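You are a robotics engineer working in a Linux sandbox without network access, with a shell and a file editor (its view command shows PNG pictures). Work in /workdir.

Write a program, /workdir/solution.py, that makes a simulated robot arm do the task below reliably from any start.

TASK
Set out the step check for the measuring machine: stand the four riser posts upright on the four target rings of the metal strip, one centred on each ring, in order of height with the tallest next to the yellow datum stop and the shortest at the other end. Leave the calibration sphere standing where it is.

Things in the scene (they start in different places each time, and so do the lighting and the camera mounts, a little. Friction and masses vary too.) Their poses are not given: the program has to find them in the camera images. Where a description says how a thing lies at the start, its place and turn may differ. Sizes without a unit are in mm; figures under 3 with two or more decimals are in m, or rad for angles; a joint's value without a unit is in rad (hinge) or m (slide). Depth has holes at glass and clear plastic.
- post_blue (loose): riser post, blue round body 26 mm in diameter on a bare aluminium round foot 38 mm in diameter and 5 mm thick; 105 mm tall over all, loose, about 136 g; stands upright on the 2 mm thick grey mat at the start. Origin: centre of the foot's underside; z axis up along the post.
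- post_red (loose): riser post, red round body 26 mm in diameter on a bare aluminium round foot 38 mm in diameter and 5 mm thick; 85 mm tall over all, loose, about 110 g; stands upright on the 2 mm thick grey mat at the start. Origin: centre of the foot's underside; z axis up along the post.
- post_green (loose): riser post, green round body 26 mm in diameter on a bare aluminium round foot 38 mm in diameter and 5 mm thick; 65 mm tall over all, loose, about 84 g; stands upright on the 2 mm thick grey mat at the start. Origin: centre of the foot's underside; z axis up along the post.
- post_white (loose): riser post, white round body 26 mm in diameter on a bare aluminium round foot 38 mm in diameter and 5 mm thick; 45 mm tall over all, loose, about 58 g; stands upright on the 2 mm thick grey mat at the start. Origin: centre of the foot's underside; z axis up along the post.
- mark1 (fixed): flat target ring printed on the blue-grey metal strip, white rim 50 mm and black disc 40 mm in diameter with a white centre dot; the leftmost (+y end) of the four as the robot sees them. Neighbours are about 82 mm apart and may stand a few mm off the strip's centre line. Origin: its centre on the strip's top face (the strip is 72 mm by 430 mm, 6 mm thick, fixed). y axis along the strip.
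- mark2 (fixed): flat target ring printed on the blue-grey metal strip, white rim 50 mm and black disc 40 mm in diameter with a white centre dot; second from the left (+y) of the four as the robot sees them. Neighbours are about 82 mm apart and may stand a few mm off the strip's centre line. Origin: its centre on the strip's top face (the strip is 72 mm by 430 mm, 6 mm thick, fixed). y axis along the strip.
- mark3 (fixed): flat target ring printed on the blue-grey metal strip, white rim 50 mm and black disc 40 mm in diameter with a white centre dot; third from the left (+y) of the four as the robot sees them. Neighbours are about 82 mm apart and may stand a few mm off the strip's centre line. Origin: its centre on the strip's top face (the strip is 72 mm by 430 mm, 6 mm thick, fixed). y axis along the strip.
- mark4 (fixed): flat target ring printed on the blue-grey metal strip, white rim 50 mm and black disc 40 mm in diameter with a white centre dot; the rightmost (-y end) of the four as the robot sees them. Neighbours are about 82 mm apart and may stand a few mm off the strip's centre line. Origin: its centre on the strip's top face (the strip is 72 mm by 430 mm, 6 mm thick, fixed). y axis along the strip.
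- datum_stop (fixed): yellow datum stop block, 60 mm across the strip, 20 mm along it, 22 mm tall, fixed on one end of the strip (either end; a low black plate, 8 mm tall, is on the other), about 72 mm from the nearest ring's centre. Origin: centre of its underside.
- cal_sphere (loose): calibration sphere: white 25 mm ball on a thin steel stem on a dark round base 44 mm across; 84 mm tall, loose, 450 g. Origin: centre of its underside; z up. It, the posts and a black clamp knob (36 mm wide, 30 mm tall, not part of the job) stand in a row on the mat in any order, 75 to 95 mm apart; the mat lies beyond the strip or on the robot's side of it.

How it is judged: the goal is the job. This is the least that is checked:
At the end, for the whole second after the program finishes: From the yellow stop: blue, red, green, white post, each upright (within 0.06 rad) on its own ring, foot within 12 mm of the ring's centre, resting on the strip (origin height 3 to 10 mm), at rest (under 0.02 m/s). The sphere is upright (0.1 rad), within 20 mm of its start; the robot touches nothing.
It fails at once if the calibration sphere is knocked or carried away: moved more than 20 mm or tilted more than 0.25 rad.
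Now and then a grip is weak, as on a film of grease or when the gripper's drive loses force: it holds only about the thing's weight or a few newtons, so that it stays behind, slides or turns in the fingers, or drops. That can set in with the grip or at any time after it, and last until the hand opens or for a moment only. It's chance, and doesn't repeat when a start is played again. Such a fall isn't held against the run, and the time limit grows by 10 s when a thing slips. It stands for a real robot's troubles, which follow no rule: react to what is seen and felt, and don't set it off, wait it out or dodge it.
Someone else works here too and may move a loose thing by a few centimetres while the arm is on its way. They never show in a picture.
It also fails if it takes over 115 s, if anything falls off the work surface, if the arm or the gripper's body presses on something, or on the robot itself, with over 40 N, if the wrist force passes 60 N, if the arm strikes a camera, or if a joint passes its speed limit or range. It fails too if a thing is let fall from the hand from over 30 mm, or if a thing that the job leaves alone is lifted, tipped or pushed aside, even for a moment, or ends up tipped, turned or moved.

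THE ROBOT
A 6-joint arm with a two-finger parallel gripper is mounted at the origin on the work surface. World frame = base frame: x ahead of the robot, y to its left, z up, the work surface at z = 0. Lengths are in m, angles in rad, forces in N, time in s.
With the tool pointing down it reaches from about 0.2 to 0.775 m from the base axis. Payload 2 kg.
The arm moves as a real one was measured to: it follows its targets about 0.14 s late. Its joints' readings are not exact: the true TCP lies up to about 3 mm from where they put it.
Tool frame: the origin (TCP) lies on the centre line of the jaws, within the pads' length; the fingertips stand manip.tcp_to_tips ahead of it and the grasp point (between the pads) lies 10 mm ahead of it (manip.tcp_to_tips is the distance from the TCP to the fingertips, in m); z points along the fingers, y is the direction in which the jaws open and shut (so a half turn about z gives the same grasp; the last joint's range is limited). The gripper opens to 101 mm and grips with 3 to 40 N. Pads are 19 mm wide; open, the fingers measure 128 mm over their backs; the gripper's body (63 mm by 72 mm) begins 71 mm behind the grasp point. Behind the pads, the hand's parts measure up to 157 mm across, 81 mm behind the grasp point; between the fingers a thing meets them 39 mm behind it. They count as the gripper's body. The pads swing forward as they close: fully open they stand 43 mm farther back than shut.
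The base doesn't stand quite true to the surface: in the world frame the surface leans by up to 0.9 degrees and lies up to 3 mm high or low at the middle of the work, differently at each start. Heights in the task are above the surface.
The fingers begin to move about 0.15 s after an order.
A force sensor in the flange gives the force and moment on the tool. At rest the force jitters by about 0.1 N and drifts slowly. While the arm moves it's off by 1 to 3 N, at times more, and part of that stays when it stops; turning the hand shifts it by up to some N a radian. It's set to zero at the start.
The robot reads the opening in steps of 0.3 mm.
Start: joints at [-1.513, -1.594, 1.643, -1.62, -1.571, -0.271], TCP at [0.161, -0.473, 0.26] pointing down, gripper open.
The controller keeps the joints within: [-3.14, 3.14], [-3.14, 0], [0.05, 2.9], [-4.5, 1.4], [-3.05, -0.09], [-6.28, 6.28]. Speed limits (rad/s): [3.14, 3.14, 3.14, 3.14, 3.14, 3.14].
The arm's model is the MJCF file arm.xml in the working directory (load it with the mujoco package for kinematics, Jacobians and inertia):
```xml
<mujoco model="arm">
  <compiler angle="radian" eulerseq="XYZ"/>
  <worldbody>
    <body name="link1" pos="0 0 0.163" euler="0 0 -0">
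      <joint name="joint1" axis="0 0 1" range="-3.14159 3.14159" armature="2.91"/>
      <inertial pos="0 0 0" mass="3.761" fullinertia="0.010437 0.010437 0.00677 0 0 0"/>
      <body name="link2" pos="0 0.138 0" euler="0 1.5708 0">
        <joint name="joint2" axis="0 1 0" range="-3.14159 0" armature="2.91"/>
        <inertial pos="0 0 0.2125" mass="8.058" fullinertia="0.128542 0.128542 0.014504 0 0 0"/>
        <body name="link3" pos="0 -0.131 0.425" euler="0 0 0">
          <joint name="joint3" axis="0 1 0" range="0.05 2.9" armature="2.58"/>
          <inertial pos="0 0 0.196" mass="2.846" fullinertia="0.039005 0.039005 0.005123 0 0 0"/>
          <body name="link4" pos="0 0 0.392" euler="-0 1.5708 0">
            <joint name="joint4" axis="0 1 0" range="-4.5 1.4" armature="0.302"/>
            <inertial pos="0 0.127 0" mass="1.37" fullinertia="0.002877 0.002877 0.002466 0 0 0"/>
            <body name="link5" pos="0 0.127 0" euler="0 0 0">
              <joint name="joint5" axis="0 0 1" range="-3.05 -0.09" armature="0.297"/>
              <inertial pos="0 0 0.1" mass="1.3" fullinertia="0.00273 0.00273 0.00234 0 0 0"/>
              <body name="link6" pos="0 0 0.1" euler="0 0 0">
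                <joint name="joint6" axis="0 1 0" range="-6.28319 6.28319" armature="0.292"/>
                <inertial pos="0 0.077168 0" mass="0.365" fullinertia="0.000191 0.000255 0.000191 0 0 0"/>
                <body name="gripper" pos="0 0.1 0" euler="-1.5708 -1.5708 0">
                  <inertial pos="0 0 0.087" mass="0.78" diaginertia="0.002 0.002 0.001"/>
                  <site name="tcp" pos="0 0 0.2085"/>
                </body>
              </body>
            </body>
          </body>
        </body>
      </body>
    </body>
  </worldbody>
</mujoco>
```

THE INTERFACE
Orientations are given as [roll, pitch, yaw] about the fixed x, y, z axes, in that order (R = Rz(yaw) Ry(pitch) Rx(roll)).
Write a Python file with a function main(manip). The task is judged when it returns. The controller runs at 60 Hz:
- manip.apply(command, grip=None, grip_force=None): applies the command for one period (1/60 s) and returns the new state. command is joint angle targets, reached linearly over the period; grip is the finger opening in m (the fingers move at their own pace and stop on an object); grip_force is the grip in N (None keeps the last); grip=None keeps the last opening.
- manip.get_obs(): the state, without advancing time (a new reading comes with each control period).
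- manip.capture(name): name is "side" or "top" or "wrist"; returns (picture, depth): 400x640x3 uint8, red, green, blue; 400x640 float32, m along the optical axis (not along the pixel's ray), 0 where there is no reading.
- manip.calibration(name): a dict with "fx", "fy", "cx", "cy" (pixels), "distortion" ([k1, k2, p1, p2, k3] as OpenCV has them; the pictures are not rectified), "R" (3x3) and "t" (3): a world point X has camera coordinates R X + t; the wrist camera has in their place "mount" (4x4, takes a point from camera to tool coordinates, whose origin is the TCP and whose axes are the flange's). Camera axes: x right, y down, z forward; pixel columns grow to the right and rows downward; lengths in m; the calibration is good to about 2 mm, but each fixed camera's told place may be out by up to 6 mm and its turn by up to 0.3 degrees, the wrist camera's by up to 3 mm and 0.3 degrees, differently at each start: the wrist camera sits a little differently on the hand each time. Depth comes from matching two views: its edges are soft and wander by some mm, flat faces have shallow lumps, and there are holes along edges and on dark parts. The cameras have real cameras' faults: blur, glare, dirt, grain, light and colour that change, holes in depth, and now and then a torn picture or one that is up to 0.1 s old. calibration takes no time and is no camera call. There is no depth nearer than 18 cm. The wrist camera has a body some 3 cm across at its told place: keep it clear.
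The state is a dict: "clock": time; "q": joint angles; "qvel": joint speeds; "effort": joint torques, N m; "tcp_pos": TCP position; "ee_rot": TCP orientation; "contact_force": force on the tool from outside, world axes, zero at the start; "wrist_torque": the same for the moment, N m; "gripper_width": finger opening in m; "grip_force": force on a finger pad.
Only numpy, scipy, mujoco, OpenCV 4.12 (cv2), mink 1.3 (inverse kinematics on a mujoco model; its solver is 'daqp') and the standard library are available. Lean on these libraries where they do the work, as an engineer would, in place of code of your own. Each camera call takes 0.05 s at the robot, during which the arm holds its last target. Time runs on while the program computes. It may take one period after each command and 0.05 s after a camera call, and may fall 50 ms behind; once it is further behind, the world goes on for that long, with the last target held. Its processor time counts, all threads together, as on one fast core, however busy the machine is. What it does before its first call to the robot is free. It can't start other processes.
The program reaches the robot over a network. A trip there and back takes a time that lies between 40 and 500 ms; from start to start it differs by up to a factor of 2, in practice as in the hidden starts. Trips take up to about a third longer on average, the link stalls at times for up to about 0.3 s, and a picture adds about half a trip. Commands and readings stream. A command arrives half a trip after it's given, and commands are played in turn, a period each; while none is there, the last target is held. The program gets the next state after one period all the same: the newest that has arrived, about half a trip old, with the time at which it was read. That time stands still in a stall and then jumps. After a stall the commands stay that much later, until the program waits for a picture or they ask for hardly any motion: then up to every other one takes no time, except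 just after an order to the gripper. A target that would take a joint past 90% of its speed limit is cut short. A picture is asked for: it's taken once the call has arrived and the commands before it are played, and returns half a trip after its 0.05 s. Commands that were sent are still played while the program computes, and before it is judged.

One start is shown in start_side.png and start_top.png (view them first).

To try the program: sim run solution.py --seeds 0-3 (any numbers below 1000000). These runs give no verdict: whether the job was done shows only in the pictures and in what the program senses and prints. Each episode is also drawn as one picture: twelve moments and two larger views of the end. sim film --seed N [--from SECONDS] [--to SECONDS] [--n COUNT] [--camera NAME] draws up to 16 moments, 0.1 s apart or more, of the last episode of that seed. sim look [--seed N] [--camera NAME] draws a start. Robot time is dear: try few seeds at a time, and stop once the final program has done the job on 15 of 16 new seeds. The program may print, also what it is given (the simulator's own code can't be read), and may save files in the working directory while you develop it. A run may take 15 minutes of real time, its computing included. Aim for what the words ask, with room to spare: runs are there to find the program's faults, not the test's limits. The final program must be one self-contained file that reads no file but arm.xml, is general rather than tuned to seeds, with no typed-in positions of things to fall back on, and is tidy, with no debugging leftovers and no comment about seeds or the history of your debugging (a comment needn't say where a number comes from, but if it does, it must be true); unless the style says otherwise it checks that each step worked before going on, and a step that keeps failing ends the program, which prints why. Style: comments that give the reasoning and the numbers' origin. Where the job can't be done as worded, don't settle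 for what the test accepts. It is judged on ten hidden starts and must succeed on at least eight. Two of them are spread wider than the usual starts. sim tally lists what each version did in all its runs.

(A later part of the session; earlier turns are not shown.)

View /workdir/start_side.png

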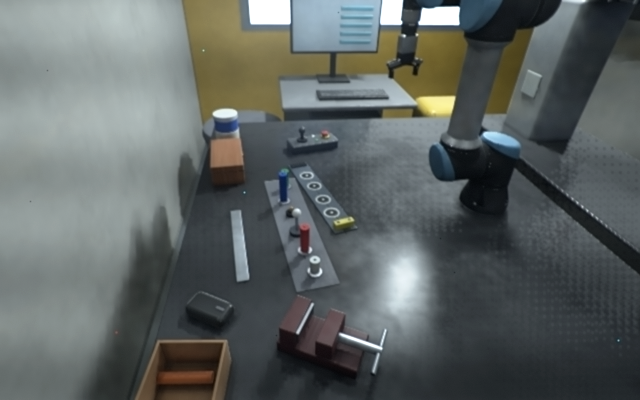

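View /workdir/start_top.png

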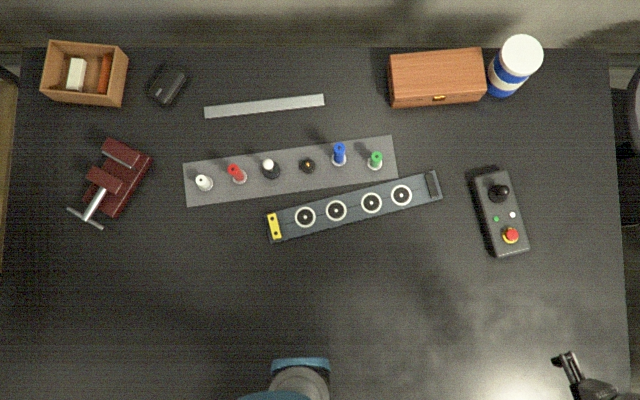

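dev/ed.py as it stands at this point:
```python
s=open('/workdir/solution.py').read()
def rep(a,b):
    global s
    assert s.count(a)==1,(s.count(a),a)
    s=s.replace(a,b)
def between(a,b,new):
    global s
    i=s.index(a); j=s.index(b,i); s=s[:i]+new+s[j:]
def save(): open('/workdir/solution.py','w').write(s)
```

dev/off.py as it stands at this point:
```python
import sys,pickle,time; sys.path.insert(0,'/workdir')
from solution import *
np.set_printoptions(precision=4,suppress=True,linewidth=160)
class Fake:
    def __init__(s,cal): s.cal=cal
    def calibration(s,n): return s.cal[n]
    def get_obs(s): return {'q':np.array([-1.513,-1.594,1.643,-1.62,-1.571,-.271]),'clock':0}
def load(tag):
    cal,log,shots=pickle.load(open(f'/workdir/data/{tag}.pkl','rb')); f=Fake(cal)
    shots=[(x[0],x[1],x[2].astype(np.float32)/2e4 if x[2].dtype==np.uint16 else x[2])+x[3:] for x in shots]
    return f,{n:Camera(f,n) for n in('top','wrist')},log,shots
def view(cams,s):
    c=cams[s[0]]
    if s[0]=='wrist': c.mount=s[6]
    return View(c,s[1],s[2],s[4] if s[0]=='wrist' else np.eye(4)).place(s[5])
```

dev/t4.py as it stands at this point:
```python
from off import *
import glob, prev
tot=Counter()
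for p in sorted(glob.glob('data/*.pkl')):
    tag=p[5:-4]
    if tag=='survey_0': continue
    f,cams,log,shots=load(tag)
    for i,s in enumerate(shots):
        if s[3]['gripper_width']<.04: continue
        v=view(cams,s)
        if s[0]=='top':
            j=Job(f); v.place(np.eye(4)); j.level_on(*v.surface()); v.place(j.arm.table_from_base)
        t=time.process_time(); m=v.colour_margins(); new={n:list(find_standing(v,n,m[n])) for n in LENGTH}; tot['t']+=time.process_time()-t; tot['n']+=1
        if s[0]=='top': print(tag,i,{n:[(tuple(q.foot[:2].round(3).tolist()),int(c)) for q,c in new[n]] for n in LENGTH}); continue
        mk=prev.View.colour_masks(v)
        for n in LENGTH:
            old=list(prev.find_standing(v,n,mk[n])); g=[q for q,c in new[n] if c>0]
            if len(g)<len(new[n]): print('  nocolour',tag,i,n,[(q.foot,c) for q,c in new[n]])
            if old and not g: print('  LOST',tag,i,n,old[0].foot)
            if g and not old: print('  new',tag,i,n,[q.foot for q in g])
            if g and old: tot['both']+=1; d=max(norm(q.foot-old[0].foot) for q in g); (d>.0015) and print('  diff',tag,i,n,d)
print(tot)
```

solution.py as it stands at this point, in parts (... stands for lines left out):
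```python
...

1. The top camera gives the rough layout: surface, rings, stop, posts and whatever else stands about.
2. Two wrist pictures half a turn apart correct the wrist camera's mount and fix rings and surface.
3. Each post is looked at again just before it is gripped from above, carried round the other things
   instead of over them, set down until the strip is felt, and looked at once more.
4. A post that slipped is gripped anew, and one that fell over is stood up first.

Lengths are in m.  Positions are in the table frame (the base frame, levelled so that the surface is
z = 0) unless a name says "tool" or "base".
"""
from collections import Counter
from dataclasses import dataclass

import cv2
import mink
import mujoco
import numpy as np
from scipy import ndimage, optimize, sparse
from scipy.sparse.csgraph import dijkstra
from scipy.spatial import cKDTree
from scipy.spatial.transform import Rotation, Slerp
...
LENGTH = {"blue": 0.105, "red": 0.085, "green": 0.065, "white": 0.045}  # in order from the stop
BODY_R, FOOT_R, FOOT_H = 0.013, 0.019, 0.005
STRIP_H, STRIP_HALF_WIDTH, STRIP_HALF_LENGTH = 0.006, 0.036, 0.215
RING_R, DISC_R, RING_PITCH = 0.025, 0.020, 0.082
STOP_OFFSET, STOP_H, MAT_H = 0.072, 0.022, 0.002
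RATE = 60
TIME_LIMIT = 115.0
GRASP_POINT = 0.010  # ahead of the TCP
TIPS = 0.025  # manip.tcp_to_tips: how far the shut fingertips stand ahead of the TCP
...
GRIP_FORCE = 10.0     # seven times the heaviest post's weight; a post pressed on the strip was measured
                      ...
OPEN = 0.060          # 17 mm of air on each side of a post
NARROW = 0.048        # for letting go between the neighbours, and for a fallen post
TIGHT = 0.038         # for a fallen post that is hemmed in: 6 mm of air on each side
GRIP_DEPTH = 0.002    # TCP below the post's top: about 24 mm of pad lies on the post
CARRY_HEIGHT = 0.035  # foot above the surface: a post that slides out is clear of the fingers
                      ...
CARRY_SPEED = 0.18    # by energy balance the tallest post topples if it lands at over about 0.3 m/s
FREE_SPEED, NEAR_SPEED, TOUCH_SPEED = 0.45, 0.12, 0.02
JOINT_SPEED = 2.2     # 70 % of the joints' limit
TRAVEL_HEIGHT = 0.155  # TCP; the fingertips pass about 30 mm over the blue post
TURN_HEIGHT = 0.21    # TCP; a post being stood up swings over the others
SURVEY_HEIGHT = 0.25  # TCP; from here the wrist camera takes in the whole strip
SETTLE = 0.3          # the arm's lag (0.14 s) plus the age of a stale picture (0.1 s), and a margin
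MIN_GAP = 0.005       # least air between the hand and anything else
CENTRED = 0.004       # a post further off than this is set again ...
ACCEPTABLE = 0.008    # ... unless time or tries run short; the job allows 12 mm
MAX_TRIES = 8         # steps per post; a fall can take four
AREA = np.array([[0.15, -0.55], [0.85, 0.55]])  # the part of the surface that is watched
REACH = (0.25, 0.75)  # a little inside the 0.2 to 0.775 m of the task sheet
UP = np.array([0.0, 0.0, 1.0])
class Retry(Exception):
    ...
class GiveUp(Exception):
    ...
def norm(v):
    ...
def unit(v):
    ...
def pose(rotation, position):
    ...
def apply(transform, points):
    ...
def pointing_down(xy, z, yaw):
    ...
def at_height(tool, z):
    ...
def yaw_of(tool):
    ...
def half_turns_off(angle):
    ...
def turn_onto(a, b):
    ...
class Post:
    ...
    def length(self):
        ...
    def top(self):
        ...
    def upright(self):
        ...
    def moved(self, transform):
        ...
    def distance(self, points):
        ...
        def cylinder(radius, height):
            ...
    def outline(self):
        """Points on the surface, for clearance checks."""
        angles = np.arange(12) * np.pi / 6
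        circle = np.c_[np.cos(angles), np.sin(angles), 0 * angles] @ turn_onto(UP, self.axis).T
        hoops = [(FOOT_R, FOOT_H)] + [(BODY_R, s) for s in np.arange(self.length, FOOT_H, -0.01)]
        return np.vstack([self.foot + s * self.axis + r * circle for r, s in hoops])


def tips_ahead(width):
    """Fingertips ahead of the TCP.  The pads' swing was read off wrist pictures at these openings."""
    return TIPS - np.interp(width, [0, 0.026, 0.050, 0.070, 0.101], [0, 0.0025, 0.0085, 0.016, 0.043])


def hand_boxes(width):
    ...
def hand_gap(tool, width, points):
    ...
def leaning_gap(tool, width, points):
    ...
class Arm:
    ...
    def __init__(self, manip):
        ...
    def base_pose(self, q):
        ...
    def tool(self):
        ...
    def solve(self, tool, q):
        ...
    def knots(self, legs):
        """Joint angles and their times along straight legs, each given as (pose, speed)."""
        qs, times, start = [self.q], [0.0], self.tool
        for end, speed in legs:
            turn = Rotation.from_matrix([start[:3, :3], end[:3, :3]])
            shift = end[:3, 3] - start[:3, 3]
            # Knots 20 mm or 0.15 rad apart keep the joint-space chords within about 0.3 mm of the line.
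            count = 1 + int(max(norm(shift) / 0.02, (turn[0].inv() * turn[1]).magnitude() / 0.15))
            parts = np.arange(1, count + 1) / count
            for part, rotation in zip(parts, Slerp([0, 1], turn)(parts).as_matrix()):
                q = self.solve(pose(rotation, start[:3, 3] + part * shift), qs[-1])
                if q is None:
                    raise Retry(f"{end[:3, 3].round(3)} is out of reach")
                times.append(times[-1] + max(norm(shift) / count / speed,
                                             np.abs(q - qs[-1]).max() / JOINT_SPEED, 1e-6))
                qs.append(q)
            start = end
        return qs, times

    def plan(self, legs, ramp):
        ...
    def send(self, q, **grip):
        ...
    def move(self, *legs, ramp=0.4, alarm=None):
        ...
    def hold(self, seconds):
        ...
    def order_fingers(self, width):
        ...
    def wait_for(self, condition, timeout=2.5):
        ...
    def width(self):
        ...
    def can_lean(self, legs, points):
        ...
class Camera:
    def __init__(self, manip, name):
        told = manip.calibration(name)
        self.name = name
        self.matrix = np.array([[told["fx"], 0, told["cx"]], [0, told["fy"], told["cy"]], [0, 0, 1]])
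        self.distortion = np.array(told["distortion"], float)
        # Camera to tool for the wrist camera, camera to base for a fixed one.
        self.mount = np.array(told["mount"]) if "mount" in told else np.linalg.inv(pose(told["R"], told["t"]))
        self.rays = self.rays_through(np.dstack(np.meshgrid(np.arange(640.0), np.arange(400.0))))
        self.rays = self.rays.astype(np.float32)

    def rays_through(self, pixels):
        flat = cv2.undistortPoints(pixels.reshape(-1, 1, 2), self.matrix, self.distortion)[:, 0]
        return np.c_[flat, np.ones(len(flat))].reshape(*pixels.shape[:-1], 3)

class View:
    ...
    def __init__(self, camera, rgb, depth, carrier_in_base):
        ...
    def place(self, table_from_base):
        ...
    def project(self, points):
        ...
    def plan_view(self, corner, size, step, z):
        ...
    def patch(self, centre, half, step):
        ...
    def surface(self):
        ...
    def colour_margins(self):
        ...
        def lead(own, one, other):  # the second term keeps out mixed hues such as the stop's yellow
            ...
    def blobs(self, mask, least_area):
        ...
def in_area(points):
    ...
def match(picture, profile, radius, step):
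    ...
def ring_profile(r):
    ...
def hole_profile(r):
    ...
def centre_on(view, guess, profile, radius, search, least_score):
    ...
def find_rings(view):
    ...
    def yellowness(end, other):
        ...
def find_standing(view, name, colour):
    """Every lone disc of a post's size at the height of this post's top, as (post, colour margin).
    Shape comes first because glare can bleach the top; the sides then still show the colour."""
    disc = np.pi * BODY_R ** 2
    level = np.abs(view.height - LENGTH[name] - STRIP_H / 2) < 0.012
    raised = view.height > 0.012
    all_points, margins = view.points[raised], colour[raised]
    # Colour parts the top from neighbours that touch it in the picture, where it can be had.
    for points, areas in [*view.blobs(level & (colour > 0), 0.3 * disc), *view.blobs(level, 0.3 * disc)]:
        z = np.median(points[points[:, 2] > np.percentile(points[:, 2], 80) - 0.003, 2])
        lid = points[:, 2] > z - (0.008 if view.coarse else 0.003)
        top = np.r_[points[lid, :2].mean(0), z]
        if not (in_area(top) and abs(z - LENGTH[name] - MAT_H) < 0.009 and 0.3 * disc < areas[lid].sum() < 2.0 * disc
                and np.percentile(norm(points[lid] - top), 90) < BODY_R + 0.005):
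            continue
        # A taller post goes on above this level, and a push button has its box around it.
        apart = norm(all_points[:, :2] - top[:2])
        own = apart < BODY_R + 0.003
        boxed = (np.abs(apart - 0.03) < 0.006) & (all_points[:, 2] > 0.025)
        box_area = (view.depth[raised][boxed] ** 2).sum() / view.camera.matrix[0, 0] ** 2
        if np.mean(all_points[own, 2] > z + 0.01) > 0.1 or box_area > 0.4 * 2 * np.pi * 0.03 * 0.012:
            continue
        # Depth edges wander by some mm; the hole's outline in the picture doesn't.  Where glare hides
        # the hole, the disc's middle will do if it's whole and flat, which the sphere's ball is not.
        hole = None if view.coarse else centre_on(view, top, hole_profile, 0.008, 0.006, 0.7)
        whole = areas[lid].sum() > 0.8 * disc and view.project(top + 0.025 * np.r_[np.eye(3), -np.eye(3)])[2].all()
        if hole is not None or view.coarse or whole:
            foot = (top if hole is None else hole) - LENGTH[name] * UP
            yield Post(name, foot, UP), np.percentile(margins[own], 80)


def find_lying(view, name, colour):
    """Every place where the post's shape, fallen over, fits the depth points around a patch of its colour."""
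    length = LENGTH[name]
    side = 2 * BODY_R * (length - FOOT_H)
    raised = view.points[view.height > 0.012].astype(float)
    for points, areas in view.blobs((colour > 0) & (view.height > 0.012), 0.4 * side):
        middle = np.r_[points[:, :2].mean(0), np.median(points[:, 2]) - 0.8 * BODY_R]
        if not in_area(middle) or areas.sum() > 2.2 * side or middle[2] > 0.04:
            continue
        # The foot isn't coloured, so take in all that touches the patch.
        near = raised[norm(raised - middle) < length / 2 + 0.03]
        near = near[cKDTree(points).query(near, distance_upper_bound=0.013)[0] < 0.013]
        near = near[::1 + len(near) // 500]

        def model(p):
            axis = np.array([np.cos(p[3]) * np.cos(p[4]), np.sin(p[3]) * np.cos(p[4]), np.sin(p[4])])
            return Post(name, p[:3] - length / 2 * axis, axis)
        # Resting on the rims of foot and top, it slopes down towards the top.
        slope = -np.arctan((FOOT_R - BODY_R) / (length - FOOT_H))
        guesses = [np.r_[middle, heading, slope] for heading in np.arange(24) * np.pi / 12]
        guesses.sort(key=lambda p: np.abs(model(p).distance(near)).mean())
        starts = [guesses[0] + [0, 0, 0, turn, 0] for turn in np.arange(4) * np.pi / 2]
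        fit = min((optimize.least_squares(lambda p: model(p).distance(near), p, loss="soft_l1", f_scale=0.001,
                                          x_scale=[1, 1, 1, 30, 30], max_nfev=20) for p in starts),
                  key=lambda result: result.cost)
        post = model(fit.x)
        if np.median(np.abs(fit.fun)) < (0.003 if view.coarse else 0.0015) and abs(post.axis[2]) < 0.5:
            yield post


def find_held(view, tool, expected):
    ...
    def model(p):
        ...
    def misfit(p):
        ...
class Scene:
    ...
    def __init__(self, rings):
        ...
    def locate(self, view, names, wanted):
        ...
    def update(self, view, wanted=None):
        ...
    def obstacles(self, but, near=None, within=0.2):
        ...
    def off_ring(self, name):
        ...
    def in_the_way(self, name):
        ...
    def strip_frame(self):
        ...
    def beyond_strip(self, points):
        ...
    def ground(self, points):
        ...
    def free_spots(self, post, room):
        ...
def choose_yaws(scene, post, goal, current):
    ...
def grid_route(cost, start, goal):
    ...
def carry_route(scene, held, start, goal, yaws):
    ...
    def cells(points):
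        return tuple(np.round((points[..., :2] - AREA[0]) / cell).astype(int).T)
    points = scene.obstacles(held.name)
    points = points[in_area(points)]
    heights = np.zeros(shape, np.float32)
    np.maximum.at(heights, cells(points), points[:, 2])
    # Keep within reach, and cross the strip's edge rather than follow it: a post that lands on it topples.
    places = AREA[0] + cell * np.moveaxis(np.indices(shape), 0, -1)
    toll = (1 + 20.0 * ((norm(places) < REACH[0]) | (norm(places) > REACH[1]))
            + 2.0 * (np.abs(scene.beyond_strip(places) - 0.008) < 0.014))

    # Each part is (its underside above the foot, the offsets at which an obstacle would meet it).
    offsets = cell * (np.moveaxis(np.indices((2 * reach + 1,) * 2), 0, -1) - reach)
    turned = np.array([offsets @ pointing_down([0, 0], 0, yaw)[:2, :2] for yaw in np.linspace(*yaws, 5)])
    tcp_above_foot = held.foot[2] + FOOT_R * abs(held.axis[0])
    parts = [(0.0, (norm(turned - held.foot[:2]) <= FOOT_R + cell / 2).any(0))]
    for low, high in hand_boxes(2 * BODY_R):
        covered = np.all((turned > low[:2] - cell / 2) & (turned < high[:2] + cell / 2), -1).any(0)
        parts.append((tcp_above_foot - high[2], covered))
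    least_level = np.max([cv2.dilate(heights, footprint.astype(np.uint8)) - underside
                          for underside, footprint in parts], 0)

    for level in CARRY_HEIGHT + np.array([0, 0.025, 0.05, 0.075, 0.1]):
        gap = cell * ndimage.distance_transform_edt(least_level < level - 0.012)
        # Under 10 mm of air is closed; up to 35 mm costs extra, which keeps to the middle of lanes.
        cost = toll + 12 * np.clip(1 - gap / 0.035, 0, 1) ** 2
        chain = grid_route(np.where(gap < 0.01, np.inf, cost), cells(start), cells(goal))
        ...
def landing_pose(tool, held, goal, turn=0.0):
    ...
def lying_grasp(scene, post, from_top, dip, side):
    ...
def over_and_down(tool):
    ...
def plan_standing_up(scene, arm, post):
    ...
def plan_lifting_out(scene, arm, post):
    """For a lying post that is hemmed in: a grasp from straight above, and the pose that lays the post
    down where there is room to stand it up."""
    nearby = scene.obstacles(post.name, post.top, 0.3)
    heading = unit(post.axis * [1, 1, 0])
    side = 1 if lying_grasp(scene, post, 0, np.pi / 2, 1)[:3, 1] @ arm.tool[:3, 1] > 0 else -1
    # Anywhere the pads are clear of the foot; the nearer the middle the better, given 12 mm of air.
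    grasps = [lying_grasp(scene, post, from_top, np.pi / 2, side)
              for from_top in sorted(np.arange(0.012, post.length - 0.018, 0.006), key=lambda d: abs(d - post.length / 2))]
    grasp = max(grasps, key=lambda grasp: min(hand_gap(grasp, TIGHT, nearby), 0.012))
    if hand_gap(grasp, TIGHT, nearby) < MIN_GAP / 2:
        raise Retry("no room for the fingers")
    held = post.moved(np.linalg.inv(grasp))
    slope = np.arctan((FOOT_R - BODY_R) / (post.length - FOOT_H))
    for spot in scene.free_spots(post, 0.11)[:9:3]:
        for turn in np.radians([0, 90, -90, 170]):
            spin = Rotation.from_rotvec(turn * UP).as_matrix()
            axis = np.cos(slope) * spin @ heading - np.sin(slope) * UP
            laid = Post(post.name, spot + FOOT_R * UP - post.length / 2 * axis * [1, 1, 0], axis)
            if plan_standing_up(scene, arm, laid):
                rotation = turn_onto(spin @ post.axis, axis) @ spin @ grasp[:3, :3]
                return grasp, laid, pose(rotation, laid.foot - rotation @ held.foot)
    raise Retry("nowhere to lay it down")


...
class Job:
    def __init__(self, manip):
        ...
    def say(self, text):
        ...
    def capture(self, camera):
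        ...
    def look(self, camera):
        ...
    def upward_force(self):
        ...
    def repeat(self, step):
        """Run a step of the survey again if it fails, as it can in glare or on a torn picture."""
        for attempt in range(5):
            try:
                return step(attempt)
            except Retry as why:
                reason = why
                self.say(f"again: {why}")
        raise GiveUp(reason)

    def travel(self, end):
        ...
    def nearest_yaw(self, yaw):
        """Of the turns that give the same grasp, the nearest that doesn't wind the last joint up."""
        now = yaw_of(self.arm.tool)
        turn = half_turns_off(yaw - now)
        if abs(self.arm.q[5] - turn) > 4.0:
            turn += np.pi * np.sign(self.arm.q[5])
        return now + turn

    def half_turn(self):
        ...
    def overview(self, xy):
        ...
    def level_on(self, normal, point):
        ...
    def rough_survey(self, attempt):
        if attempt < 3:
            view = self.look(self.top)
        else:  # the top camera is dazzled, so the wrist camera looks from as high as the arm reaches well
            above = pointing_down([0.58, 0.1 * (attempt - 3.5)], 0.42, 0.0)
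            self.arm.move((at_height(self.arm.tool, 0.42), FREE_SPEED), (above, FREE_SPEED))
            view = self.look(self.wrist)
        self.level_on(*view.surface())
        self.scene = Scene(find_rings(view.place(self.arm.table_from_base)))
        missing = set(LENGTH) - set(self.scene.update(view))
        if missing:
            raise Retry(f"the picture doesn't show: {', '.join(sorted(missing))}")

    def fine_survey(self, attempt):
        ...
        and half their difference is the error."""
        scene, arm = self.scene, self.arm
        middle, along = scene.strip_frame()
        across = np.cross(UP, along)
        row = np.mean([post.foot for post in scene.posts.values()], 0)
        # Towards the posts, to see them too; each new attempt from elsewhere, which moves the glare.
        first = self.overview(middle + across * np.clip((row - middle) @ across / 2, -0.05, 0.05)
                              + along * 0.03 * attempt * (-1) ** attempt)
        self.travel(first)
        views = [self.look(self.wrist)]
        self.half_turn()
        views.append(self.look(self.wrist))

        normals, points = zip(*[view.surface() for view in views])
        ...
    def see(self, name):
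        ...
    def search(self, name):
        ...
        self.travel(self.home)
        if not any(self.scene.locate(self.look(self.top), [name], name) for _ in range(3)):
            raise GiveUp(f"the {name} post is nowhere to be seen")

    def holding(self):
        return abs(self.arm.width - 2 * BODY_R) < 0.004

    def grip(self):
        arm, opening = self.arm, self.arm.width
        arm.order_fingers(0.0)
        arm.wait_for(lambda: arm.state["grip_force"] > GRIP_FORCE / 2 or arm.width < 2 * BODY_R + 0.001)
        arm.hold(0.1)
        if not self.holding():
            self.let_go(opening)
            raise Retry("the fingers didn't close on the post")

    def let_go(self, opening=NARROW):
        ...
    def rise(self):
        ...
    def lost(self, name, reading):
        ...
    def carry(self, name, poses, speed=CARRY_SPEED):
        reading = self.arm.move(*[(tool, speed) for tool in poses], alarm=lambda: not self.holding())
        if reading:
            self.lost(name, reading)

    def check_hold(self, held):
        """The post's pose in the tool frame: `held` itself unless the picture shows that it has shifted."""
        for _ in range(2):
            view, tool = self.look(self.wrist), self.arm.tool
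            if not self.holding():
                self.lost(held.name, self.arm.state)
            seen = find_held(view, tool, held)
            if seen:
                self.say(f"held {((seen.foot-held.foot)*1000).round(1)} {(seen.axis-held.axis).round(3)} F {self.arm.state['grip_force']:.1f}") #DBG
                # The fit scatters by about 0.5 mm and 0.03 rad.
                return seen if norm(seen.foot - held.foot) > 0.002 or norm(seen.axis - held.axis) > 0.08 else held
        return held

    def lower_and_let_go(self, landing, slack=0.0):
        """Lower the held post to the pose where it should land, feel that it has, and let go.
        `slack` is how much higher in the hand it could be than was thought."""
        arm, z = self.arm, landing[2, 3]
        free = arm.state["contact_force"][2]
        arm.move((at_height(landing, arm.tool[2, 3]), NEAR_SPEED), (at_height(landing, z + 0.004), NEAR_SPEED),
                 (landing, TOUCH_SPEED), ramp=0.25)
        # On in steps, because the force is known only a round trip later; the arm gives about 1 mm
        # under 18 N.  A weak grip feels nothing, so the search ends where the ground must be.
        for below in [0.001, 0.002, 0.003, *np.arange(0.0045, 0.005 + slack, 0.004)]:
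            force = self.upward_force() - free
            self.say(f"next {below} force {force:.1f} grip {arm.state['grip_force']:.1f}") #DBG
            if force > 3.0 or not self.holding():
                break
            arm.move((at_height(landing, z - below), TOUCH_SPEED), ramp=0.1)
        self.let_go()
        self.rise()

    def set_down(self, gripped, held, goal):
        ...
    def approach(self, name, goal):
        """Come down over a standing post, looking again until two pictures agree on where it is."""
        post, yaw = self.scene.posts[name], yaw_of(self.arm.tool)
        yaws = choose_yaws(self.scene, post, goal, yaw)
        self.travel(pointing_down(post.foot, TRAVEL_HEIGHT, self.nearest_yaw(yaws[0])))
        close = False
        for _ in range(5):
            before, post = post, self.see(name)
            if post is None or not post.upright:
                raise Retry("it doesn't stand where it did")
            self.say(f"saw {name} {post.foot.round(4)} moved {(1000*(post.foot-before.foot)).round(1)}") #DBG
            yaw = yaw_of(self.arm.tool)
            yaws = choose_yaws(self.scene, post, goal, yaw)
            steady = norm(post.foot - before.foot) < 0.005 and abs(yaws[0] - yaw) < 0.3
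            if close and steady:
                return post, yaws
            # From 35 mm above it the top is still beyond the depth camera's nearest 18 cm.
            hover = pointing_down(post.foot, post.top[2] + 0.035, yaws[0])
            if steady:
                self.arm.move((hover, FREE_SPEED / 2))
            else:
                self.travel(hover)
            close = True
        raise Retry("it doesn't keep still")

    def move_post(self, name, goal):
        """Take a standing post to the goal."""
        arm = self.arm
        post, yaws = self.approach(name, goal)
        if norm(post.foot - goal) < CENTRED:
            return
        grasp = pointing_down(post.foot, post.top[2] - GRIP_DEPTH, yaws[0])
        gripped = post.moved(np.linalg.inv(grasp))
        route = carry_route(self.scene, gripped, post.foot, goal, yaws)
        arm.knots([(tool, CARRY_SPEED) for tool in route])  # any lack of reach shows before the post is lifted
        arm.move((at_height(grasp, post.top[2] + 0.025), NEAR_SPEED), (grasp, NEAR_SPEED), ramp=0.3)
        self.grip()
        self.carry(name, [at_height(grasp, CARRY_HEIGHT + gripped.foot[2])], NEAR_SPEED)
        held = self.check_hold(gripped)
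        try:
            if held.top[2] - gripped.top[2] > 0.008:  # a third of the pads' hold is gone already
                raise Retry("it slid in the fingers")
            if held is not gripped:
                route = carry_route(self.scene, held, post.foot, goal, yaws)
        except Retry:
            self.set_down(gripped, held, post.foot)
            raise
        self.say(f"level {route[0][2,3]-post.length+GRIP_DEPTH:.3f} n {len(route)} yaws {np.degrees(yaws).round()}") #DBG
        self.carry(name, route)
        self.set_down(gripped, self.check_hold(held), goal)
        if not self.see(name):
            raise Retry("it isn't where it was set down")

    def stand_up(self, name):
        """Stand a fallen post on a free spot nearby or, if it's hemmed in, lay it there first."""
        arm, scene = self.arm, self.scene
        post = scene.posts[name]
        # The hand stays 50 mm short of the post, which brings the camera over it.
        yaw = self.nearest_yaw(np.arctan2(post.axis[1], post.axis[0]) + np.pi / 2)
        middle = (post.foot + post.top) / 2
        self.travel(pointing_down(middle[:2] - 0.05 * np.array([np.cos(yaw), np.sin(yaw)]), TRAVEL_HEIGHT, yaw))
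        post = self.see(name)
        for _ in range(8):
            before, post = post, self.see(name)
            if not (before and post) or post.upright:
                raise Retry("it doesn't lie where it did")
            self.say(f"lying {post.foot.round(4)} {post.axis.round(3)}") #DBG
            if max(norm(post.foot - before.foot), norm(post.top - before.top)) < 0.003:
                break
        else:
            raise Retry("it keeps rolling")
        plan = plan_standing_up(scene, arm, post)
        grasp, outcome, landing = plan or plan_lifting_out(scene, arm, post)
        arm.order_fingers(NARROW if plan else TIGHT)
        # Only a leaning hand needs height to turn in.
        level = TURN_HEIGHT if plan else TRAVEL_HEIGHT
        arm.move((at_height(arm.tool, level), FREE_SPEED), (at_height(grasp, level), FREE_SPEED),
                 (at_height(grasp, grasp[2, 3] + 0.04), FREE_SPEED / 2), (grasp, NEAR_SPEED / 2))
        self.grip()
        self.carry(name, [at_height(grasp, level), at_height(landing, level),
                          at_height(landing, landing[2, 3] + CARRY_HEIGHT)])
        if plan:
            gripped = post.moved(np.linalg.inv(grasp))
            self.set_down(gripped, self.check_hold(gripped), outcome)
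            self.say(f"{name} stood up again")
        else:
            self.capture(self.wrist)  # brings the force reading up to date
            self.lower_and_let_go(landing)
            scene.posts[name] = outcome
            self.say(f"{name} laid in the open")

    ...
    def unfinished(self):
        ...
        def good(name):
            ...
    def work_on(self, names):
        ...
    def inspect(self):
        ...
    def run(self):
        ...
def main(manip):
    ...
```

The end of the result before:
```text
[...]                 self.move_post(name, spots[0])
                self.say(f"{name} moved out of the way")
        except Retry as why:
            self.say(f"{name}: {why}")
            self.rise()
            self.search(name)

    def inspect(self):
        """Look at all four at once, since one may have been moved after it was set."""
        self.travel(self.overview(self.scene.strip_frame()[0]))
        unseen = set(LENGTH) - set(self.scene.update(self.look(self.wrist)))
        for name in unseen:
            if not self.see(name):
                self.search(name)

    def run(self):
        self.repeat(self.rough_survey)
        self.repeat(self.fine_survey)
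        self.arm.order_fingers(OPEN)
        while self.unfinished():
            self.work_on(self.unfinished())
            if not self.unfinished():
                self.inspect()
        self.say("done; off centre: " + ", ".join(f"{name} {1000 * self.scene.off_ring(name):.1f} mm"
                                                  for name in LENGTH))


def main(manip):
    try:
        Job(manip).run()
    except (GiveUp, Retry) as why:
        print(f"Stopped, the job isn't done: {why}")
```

```bash
cd /workdir; python3 - <<'EOF'
import sys; sys.path.insert(0,'dev')
from ed import *
rep("""        if abs(self.arm.q[5] - turn) > 4.0:
            turn += np.pi * np.sign(self.arm.q[5])
""","""        wound = self.arm.q[5]  # it runs against the yaw
        if abs(wound - turn) > max(3.5, abs(wound) + 0.1):
            turn -= np.copysign(np.pi, turn)  # the other way round, still less than half a turn
""")
rep("""        else:  # the top camera is dazzled, so the wrist camera looks from as high as the arm reaches well
            above = pointing_down([0.58, 0.1 * (attempt - 3.5)], 0.42, 0.0)
""","""        else:  # the top camera is dazzled, so the wrist camera looks from high up, nearer in at each attempt
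            above = pointing_down([0.64 - 0.05 * (attempt - 3), 0.0], 0.42, 0.0)
""")
rep("for attempt in range(5):","for attempt in range(6):")
rep("+ along * 0.03 * attempt","+ along * 0.02 * attempt")
rep("""        if not (in_area(top) and abs(z - LENGTH[name] - MAT_H) < 0.009 and 0.3 * disc < areas[lid].sum() < 2.0 * disc
                and np.percentile(norm(points[lid] - top), 90) < BODY_R + 0.005):
""","""        area = areas[lid].sum()
        if not (in_area(top) and (-0.007 if view.coarse else -0.004) < z - LENGTH[name] < STRIP_H + 0.005
                and 0.3 * disc < area < 2.0 * disc and np.percentile(norm(points[lid] - top), 90) < BODY_R + 0.005):
""")
rep("whole = areas[lid].sum() > 0.8","whole = area > 0.8")
rep("Under 10 mm of air is closed","Under 15 mm of air is closed")
rep("np.where(gap < 0.01, np.inf","np.where(gap < 0.015, np.inf")
rep("""    def grip(self):""","""    def emptied(self):
        \"\"\"The fingers go on closing once a post has left them.\"\"\"
        return self.arm.width < 2 * BODY_R - 0.004

    def grip(self):""")
rep("alarm=lambda: not self.holding())","alarm=self.emptied)")
rep("            if not self.holding():\n                self.lost","            if self.emptied():\n                self.lost")
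rep("if force > 3.0 or not self.holding():","if force > 3.0 or self.emptied():")
rep("""        self.rays = self.rays_through(np.dstack(np.meshgrid(np.arange(640.0), np.arange(400.0))))
        self.rays = self.rays.astype(np.float32)

    def rays_through(self, pixels):
        flat = cv2.undistortPoints(pixels.reshape(-1, 1, 2), self.matrix, self.distortion)[:, 0]
        return np.c_[flat, np.ones(len(flat))].reshape(*pixels.shape[:-1], 3)
""","""        pixels = np.dstack(np.meshgrid(np.arange(640.0), np.arange(400.0)))
        flat = cv2.undistortPoints(pixels.reshape(-1, 1, 2), self.matrix, self.distortion).reshape(pixels.shape)
        self.rays = np.dstack([flat, np.ones(flat.shape[:2])]).astype(np.float32)
""")
rep("""    grasps = [lying_grasp(scene, post, from_top, np.pi / 2, side)
              for from_top in sorted(np.arange(0.012, post.length - 0.018, 0.006), key=lambda d: abs(d - post.length / 2))]
""","""    places = sorted(np.arange(0.012, post.length - 0.018, 0.006), key=lambda d: abs(d - post.length / 2))
    grasps = [lying_grasp(scene, post, from_top, np.pi / 2, side) for from_top in places]
""")
rep("""    slope = np.arctan((FOOT_R - BODY_R) / (post.length - FOOT_H))
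""","""    slope = resting_slope(post.name)
""")
rep("np.cos(slope) * spin @ heading - np.sin(slope) * UP","np.cos(slope) * spin @ heading + np.sin(slope) * UP")
rep("""        # Resting on the rims of foot and top, it slopes down towards the top.
        slope = -np.arctan((FOOT_R - BODY_R) / (length - FOOT_H))
        guesses = [np.r_[middle, heading, slope] for""","""        guesses = [np.r_[middle, heading, resting_slope(name)] for""")
rep("def tips_ahead",'''def resting_slope(name):
    """A fallen post rests on the rims of foot and top, so it slopes down towards the top."""
    return -np.arctan((FOOT_R - BODY_R) / (LENGTH[name] - FOOT_H))


def tips_ahead''')
rep("""Positions are in the table frame (the base frame, levelled so that the surface is
z = 0) unless a name says "tool" or "base".""","""Positions are in the table frame (the base frame, levelled so that the surface is
z = 0), except that a post in the hand ("gripped", "held") is given in the tool frame.""")
rep("""# Knots 20 mm or 0.15 rad apart keep the joint-space chords within about 0.3 mm of the line.""","""# Knots 20 mm or 0.15 rad apart keep the joint-space chords close to the line.""")
rep("# The fit scatters by about 0.5 mm and 0.03 rad.","# On a post that hasn't shifted the fit was seen to scatter by about 0.5 mm and 0.03 rad.")
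rep("""        if norm(post.foot - goal) < CENTRED:
""","""        if norm(post.foot - goal) < CENTRED:  # the close look overrules the distant one
""")
rep("""        gripped = post.moved(np.linalg.inv(grasp))
        route =""","""        gripped = post.moved(np.linalg.inv(grasp))
        route =""")
rep('''            yaw = yaw_of(self.arm.tool)
            yaws = choose''','''            if norm(post.foot - before.foot) > 0.015:
                self.say(f"{name} has been moved by {1000 * norm(post.foot - before.foot):.0f} mm")
            yaw = yaw_of(self.arm.tool)
            yaws = choose''')
rep('''                return seen if norm(seen.foot - held.foot) > 0.002 or norm(seen.axis - held.axis) > 0.08 else held
''','''                shift = norm(seen.foot - held.foot)
                if shift < 0.002 and norm(seen.axis - held.axis) < 0.08:
                    return held
                self.say(f"{held.name} has shifted in the fingers by {1000 * shift:.0f} mm")
                return seen
''')
save()
EOF
awk 'length>120{print FILENAME": "FNR}' solution.py
cat > dev/t5.py <<'EOF'
from off import *
tiles=[]
for tag in ('af441d65','bdf78b5b','f06e81d9','dc841d4a','93f6b1dc','7ba23a6c'):
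    f,cams,log,shots=load(tag); j=Job(f); it=iter(shots)
    j.arm.send=lambda q,**k:setattr(j.arm,'q',q); j.say=lambda t:None
    def look(c):
        s=next(it); return View(c,s[1],s[2],s[4] if s[0]=='wrist' else np.eye(4)).place(j.arm.table_from_base)
    j.look=look; j.rough_survey(0); p0=dict(j.scene.posts); j.fine_survey(0); sc=j.scene
    print(tag,{n:(1000*(sc.posts[n].foot-p0[n].foot)[:2]).round() for n in p0})
    def img():
        H=np.zeros((175,275),np.float32); c=((sc.cloud[:,:2]-AREA[0])/.004).astype(int); np.maximum.at(H,(c[:,0],c[:,1]),sc.cloud[:,2])
        v=cv2.applyColorMap((H/.1*255).clip(0,255).astype(np.uint8),cv2.COLORMAP_TURBO); v[H==0]=0; return v[::-1,::-1]
    a=img(); row=np.array([p.foot for p in sc.posts.values()]); d=unit(row[0]-row[1]); 
    c0=sc.cloud[(abs((sc.cloud-row[0])@np.cross(UP,d))<.035)&(abs(sc.cloud[:,1])<.36)]
    g=min((hand_gap(j.arm.table_from_base@j.arm.base_pose(l[2]['q']),l[2]['gripper_width'],c0),l[2]['clock']) for l in log[::4])
    print('   least gap hand to sphere/knob',g)
    for s in it:
        if s[3]['gripper_width']>.04: sc.update(View(j.wrist,s[1],s[2],s[4]).place(j.arm.table_from_base))
    tiles.append(np.hstack([a,img()]))
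cv2.imwrite('m.png',cv2.resize(np.vstack([np.hstack(tiles[i:i+2]) for i in(0,2,4)]),None,fx=1.5,fy=1.5,interpolation=0))
EOF
python3 dev/t5.py; python3 dev/t4.py | grep -v "{'blue" | cut -c1-200
```

View /workdir/m.png

```text
solution.py: 957
solution.py: 1031
solution.py: 1112
af441d65 {'blue': array([ 4., -2.]), 'red': array([ 5., -4.]), 'green': array([ 4., -1.]), 'white': array([ 4., -3.])}
  LOST 76749e34 2 red [0.4846 0.1499 0.0026]
  nocolour af441d65 2 green [(array([ 0.8059, -0.2052,  0.006 ]), np.float32(-79.32669))]
  new afc204dd 25 blue [array([0.6394, 0.2547, 0.0057]), array([0.6397, 0.2544, 0.006 ])]
  new afc204dd 25 red [array([0.6552, 0.1782, 0.0061])]
  new afc204dd 44 blue [array([0.6423, 0.2561, 0.0061])]
  LOST bdf78b5b 20 white [0.4441 0.0705 0.005 ]
  diff bdf78b5b 28 white 0.4949640731184428
  new d327af89 13 red [array([ 0.3026, -0.3299,  0.0005])]
  new d327af89 14 red [array([ 0.3021, -0.3304,  0.0005]), array([ 0.3016, -0.3305,  0.0005])]
Counter({'both': 379, 'n': 197, 't': 19.366120896999988})
Traceback (most recent call last):
  File "/workdir/dev/t5.py", line 13, in <module>
    a=img(); row=np.array([p.foot for p in sc.posts.values()]); d=unit(row[0]-row[1]);
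  File "/workdir/dev/t5.py", line 11, in img
    H=np.zeros((175,275),np.float32); c=((sc.cloud[:,:2]-AREA[0])/.004).astype(int); np.maximum.at(H,(c[:,0],c[:,1]),sc.cloud[:,2])
                                                                                     ~~~~~~~~~~~~~^^^^^^^^^^^^^^^^^^^^^^^^^^^^^^^^^
IndexError: index 175 is out of bounds for axis 0 with size 175
```

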